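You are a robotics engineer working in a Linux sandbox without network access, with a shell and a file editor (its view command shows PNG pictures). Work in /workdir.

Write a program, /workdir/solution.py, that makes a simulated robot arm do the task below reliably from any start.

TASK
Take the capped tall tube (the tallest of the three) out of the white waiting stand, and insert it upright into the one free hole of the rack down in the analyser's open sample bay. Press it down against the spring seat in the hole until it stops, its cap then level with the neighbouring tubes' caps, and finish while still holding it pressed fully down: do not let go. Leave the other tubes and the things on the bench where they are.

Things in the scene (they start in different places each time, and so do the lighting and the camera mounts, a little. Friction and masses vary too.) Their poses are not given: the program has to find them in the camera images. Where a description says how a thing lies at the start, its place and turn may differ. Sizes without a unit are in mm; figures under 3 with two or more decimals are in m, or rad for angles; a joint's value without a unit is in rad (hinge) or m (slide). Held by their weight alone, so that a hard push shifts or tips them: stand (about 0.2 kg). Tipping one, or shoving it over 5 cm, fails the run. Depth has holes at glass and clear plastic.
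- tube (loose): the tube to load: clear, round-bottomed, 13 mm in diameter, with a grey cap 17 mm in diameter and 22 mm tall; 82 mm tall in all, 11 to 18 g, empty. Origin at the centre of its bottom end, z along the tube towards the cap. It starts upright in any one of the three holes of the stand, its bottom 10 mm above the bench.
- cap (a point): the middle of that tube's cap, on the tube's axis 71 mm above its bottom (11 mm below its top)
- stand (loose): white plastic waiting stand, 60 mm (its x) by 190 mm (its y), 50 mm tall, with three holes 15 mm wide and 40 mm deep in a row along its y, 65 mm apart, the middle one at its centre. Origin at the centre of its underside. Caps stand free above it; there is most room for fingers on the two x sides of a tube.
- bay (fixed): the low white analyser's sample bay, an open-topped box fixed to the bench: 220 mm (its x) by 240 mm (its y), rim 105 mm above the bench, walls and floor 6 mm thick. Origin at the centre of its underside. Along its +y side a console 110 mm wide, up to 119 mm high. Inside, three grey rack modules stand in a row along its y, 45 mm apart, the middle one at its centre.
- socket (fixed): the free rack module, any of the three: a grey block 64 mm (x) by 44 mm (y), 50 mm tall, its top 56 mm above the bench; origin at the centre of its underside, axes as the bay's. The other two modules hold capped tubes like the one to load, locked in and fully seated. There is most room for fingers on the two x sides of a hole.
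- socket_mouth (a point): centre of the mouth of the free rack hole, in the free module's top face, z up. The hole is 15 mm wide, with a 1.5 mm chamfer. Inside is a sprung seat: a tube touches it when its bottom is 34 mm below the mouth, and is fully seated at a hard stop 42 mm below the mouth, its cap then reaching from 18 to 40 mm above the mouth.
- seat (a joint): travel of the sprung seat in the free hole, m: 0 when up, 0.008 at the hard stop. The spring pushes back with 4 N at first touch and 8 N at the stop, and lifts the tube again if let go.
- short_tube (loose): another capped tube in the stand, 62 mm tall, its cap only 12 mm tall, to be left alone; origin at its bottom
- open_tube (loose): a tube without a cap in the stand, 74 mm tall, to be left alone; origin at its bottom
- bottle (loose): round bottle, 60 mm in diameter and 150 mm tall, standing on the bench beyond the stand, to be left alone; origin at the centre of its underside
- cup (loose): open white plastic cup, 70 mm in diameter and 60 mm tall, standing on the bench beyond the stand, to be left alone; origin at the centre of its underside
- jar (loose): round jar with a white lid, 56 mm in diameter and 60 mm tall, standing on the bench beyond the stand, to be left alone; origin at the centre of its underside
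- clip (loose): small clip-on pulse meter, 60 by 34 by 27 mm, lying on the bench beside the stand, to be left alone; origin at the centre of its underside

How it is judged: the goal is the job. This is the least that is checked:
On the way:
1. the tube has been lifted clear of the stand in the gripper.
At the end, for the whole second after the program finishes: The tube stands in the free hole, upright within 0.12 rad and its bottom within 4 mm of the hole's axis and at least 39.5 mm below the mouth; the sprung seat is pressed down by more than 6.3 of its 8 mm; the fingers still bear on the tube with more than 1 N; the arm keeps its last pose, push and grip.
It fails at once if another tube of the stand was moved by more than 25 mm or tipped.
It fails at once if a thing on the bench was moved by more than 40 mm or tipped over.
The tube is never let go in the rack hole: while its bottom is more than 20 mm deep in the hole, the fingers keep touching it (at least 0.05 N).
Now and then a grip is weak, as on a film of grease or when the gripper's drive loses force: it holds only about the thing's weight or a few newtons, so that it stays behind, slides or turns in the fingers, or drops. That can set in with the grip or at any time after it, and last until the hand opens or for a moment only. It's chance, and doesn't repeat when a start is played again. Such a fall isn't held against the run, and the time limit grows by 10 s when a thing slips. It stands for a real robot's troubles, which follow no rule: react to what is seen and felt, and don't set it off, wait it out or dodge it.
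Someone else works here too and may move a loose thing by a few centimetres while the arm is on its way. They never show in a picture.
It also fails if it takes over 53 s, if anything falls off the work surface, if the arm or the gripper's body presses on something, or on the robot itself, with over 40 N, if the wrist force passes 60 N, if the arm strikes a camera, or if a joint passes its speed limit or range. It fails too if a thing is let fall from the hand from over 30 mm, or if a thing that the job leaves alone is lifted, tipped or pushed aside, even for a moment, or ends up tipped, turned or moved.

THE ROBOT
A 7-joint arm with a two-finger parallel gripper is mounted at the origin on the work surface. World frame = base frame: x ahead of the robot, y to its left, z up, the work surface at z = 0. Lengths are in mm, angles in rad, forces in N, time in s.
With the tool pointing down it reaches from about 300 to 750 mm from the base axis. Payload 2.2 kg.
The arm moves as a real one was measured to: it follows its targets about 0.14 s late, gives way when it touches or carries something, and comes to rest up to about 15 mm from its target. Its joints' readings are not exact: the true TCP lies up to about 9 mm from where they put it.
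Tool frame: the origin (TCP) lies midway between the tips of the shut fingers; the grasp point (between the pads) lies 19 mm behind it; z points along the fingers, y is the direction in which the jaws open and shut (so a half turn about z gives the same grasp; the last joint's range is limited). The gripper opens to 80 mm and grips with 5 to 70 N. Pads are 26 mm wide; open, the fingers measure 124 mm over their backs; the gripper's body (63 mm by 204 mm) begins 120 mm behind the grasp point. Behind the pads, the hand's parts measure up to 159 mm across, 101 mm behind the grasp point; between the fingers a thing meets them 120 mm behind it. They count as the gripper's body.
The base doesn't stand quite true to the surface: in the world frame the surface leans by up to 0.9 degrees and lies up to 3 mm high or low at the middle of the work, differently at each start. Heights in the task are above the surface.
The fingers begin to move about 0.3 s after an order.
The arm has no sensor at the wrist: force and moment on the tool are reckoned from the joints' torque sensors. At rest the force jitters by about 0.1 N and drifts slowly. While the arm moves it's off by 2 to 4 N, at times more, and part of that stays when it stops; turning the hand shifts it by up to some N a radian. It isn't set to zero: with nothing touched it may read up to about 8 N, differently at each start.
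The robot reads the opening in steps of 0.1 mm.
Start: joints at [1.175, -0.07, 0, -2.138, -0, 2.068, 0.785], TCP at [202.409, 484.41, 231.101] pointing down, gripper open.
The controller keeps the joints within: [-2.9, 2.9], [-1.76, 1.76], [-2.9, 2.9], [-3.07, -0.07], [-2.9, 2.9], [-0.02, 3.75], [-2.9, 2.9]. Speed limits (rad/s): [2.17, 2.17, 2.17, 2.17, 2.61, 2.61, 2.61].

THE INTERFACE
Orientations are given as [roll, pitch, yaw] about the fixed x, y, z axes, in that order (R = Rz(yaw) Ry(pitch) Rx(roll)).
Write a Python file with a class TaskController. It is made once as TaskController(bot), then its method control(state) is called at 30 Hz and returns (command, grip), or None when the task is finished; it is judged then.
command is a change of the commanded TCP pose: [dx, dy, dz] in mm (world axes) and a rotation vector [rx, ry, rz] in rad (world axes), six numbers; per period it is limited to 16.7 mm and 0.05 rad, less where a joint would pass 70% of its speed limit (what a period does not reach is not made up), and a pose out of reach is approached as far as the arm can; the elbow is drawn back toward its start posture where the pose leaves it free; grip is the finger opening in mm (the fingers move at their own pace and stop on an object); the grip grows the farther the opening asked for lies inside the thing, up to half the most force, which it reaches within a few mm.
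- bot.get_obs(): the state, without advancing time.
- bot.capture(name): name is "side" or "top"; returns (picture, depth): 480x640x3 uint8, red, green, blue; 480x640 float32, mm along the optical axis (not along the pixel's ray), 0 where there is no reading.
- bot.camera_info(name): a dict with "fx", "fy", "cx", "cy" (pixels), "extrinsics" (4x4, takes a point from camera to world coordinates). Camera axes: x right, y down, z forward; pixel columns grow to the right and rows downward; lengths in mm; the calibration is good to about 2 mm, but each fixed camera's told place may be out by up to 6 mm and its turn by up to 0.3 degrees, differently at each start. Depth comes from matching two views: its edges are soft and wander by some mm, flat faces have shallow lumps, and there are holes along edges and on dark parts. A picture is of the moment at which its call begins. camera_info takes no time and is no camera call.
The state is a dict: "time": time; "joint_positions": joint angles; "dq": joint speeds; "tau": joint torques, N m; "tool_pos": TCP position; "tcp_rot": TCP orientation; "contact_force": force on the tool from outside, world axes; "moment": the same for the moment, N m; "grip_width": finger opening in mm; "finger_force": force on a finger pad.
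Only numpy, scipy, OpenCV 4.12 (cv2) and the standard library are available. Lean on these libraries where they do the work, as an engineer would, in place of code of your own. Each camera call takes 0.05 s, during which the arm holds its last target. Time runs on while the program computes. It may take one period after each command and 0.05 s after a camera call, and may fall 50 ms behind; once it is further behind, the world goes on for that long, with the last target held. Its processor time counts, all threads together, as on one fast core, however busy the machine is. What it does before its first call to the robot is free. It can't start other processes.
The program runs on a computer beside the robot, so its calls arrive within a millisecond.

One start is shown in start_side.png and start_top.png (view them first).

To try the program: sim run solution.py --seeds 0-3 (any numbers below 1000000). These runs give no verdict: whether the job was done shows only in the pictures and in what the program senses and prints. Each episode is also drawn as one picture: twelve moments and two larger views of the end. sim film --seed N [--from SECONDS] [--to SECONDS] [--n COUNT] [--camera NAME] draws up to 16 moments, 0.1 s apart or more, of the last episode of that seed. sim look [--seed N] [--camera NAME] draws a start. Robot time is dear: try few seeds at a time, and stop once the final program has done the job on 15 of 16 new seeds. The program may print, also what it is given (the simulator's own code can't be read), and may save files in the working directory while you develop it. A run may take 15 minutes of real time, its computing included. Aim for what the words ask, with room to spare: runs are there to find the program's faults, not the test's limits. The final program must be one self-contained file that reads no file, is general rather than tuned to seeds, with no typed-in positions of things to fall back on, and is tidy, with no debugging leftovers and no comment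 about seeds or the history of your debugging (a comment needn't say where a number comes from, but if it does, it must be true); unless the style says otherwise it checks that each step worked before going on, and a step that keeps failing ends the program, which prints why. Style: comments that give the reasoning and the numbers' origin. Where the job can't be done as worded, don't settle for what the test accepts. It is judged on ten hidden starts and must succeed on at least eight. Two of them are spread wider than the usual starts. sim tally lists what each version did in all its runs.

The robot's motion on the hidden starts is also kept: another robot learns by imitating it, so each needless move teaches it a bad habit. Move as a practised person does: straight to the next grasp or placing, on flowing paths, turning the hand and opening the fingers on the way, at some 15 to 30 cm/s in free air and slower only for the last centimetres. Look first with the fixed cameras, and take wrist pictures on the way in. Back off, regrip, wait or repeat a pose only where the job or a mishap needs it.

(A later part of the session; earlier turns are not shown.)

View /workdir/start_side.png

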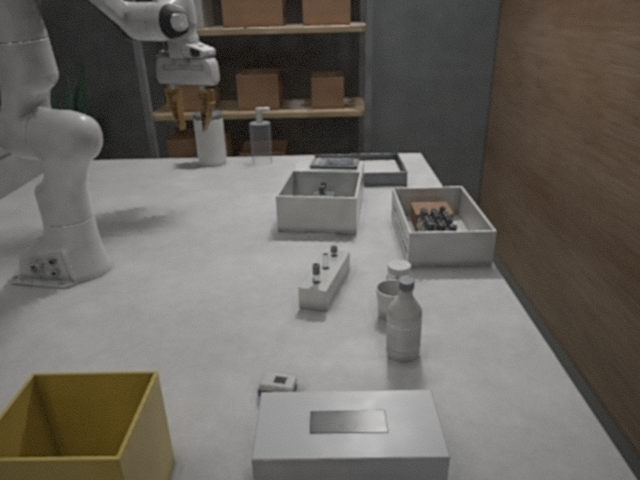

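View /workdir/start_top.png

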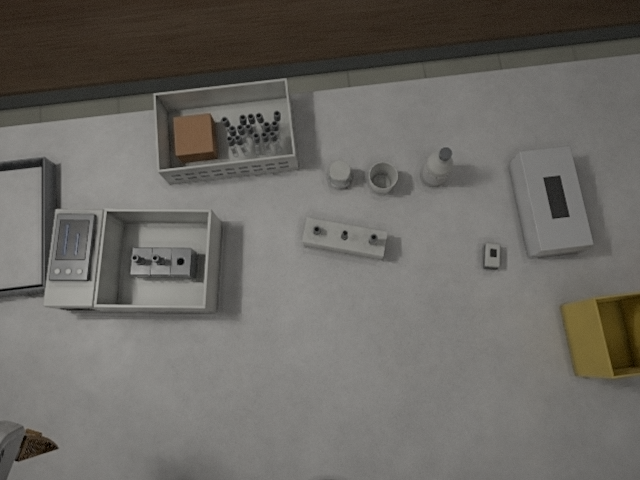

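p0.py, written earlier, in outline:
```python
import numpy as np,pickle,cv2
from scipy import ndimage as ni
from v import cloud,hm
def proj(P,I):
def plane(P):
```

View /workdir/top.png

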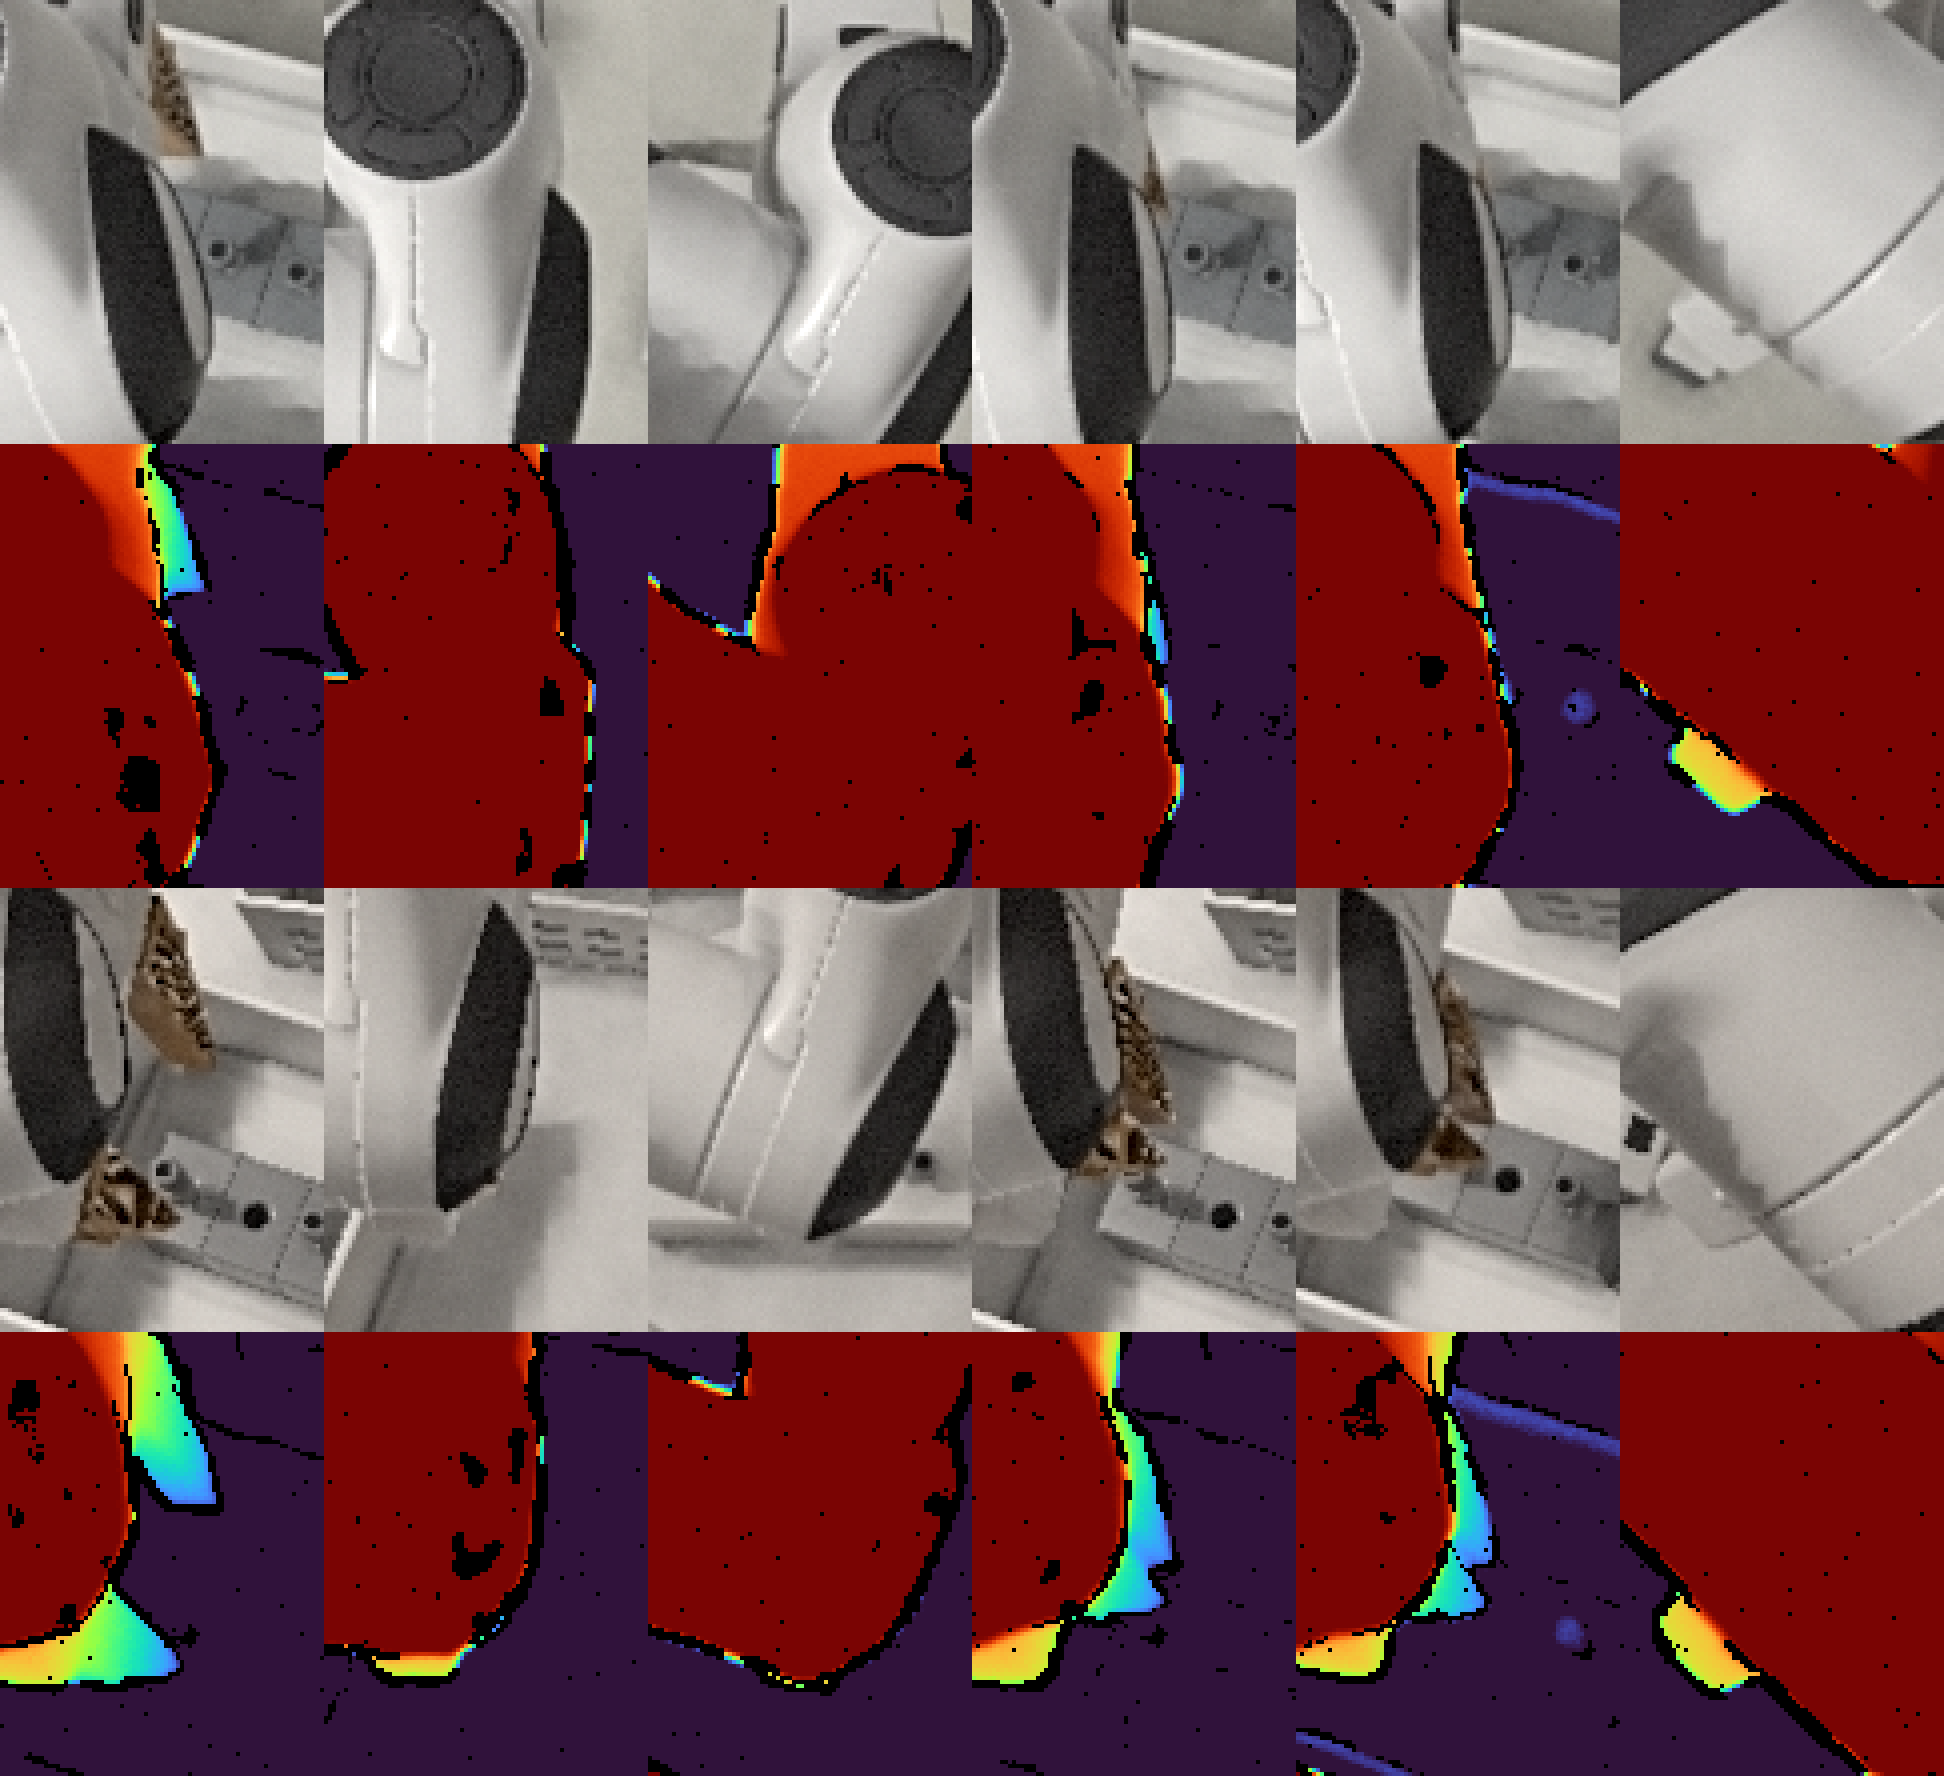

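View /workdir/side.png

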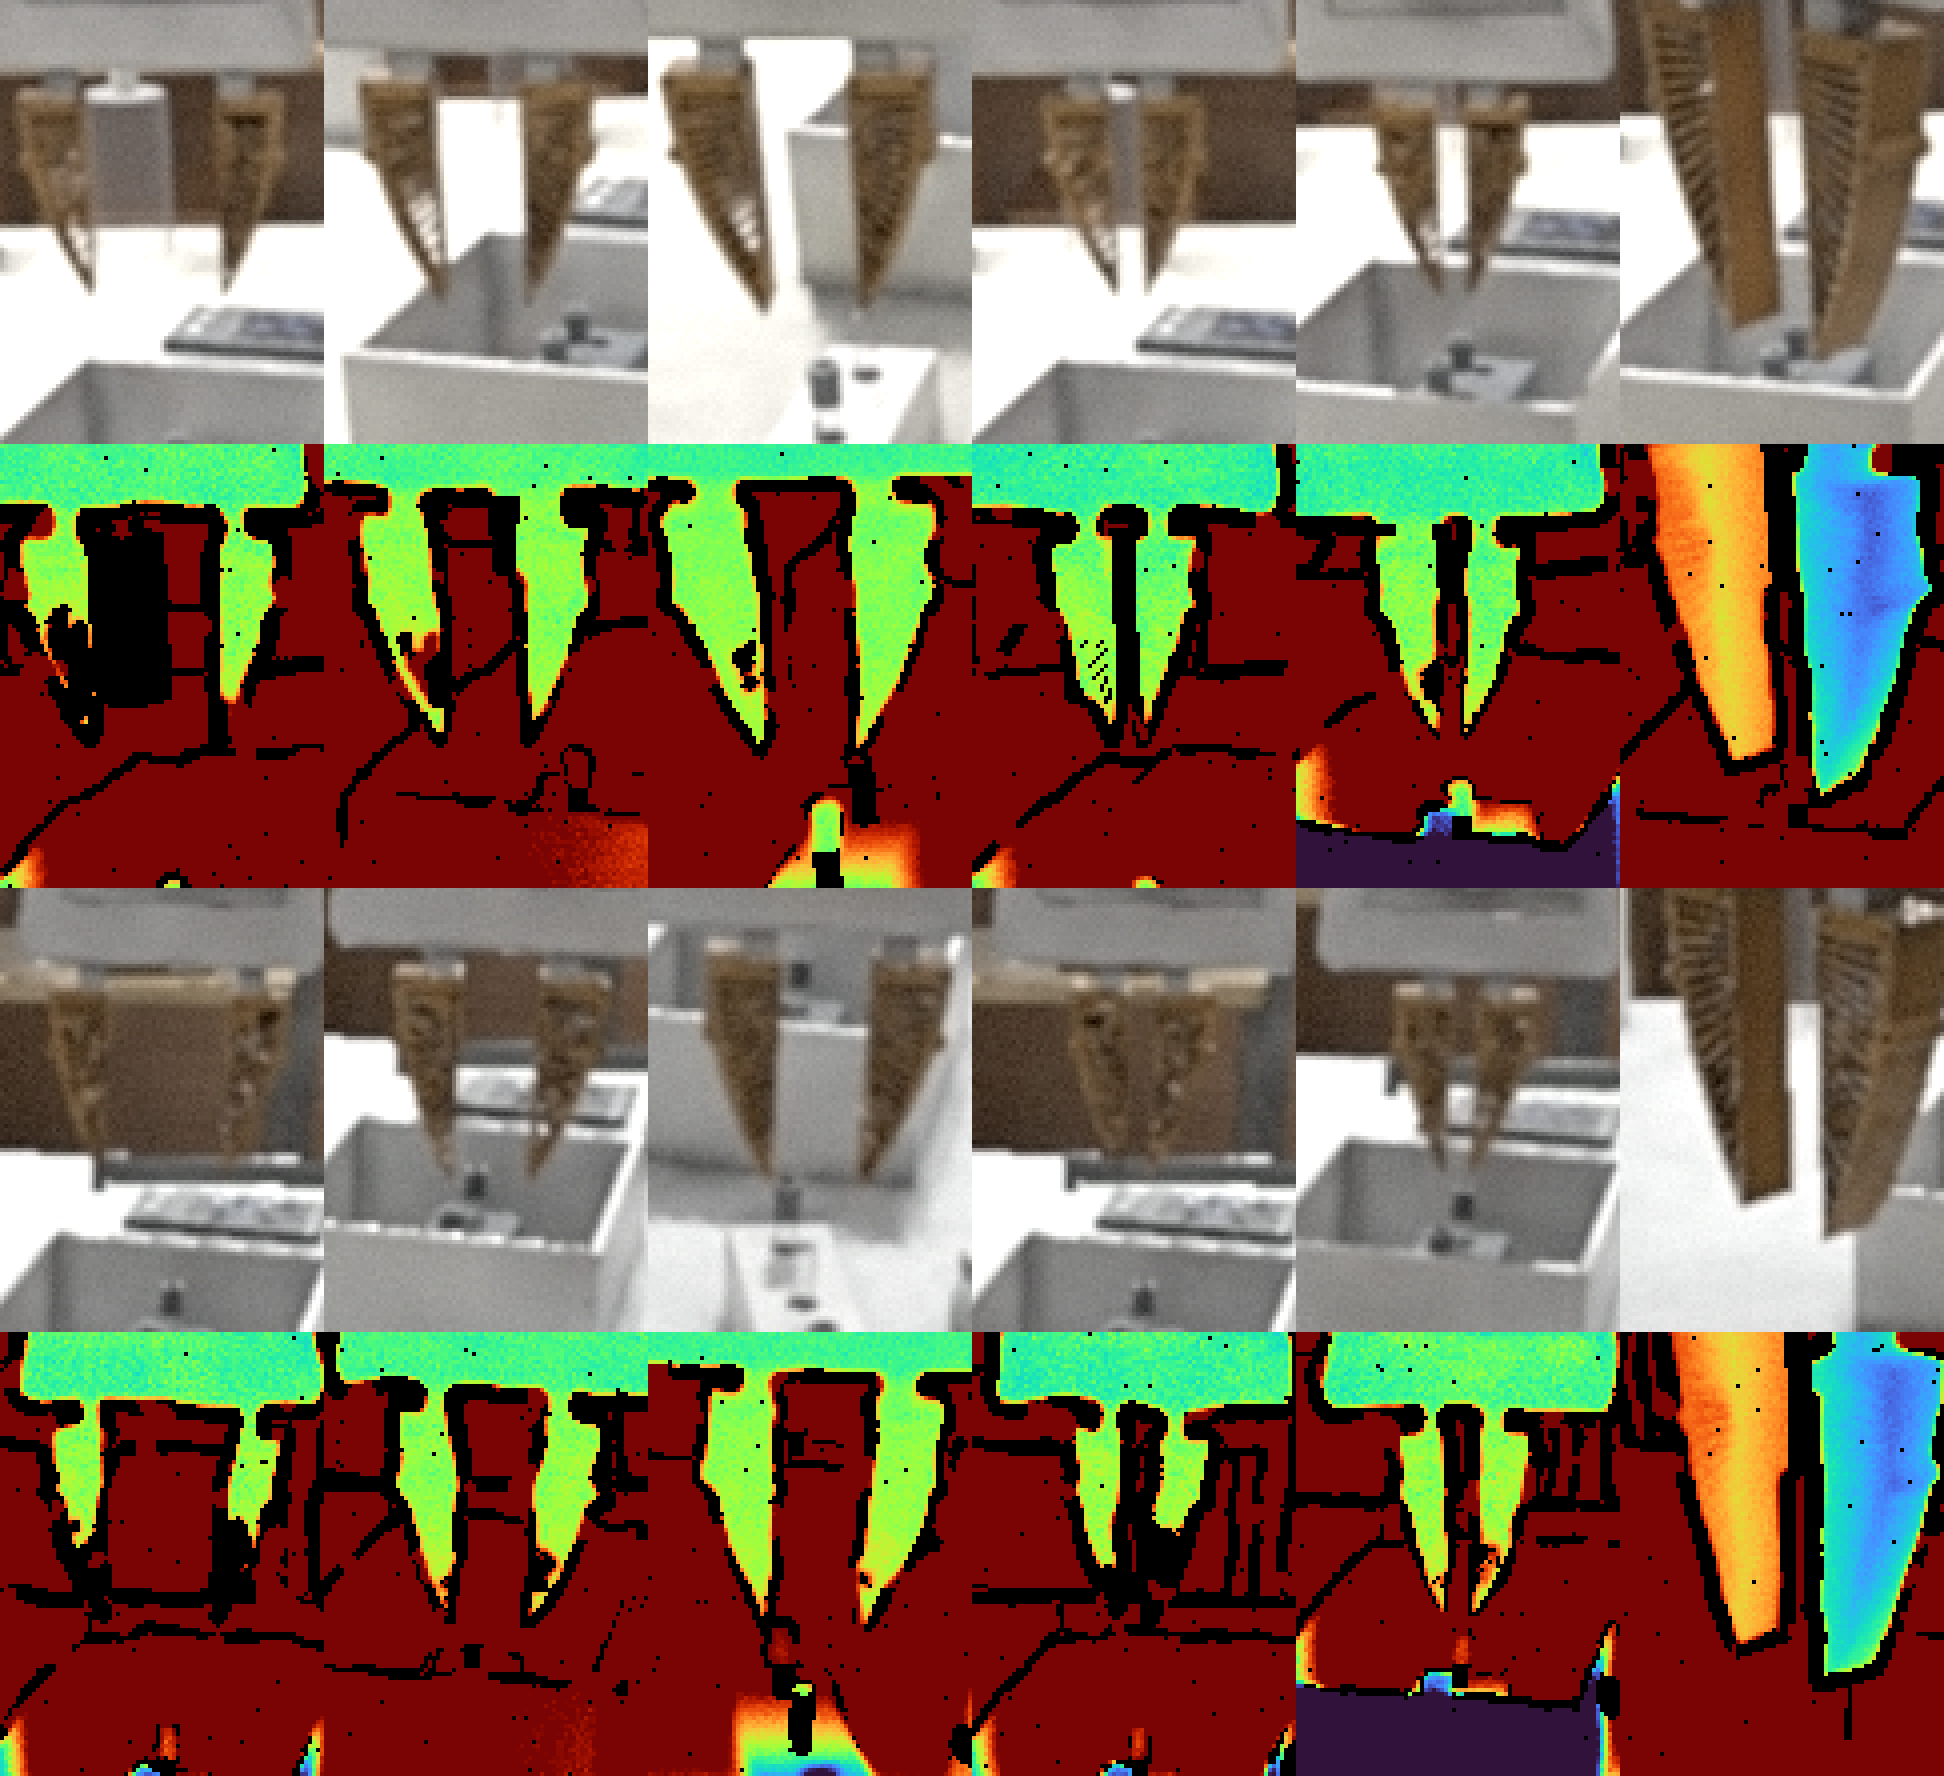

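```bash
cd /workdir; cat > v3.py <<'E'
from p0 import *
from scipy.spatial.transform import Rotation as Ro
np.set_printoptions(precision=2,suppress=True,linewidth=200)
X=[pickle.load(open(f'data/ex_{k}.pkl','rb')) for k in(319243,333032,312966)]
cm=lambda a,lo,hi:cv2.applyColorMap(np.clip((np.nan_to_num(a,nan=lo)-lo)/(hi-lo)*255,0,255).astype('u1'),cv2.COLORMAP_TURBO)
rows=[]
for x,n in [(X[0],'side'),(X[1],'side'),(X[2],'side'),(X[0],'top')]:
    I=x['I'][n];D=np.array([pickle.load(open(f,'rb'))[n][1] for f in x['shots'][7:23]]);D[D==0]=np.nan
    m=np.nanmean(D,0);c=plane(cloud(np.nan_to_num(m),I));E=I['extrinsics']
    ray=cloud(np.ones_like(m),I)-E[:3,3];nn=np.r_[-c[:2],1];t=(c[2]-nn@E[:3,3])/(ray@nn)
    rows.append(np.hstack([cm(m-t,-8,8),cm(D[0]-m,-8,8),cm(D[1]-m,-8,8)]))
cv2.imwrite('a.png',np.vstack(rows))
rows=[]
for x in X:
    I=x['I']['side'];Q=[];ims=[]
    for f in x['shots'][7:23]:
        d=pickle.load(open(f,'rb'));st=d['side_st'];R=Ro.from_euler('xyz',st['tcp_rot']).as_matrix()
        q=((cloud(d['side'][1],I)-st['tool_pos'])@R).reshape(-1,3);Q.append(q[(abs(q[:,0])<60)&(abs(q[:,1])<120)&(q[:,2]<10)&(q[:,2]>-260)])
    Q=np.vstack(Q);b=[np.arange(-260,11,2.),np.arange(-120,121,2.)]
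    N=np.histogram2d(Q[:,2],Q[:,1],b)[0];S=np.histogram2d(Q[:,2],Q[:,1],b,weights=Q[:,0])[0]/N
    f0=np.nanmedian(S[85:115]);print(f0,np.nanmean(S[::3,40:80],1)-f0)
    zz,yy=np.mgrid[-260:10:.5,-120:120:.5];uv=proj(np.stack([zz*0+f0,yy,zz],-1)@R.T+st['tool_pos'],I).astype('f4')
    rows.append(np.vstack([cv2.resize(cm(S-f0,-25,10),None,fx=4,fy=4,interpolation=0),cv2.remap(d['side'][0][...,::-1],uv,None,cv2.INTER_CUBIC)]))
cv2.imwrite('b.png',np.hstack(rows))
E
python3 v3.py 2>/dev/null
```

View /workdir/a.png

View /workdir/b.png

```text
-1.7441341866969085 [-29.87 -30.34 -31.   -32.82 -32.26 -32.25 -32.43 -32.65 -29.44 -21.87 -19.93 -16.62 -11.04 -10.27 -11.1  -12.78 -12.83 -12.72 -12.78 -12.56  -8.23   2.72   8.42   1.16   0.04   1.97   0.01   1.74
   8.62   1.65   0.72   2.37  -0.76   5.06   6.26   6.24   9.94  10.96  13.71  13.35  11.12  11.78  11.9   21.41  23.85]
-4.67311601273397 [-32.19 -32.87 -33.26 -34.42 -34.9  -35.14 -34.97 -34.54 -28.8  -22.32 -21.05 -16.87 -12.34 -12.01 -13.58 -14.14 -14.16 -14.04 -14.13 -13.42  -5.12   6.2    9.26   1.35   3.34   4.39   0.37  -1.09
  -3.98  -1.33   0.36   2.29   5.15   5.83   7.85  10.34  13.44  10.33  10.81  17.84  11.18  16.49  18.96  23.24  34.78]
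1.2531009977308403 [-30.26 -30.68 -31.29 -31.64 -31.43 -32.12 -31.94 -30.31 -23.45 -19.23 -18.51 -13.77 -10.36 -10.35 -12.08 -12.58 -12.82 -13.12 -13.19 -12.21  -3.02   5.86  18.66  11.3    0.01   0.85   4.02  -0.02
   2.19  -0.62   2.4    2.92   1.72   2.24   1.39   3.66   8.24   7.47  10.06  13.73  14.13  16.39  23.02  31.92  33.7 ]
```

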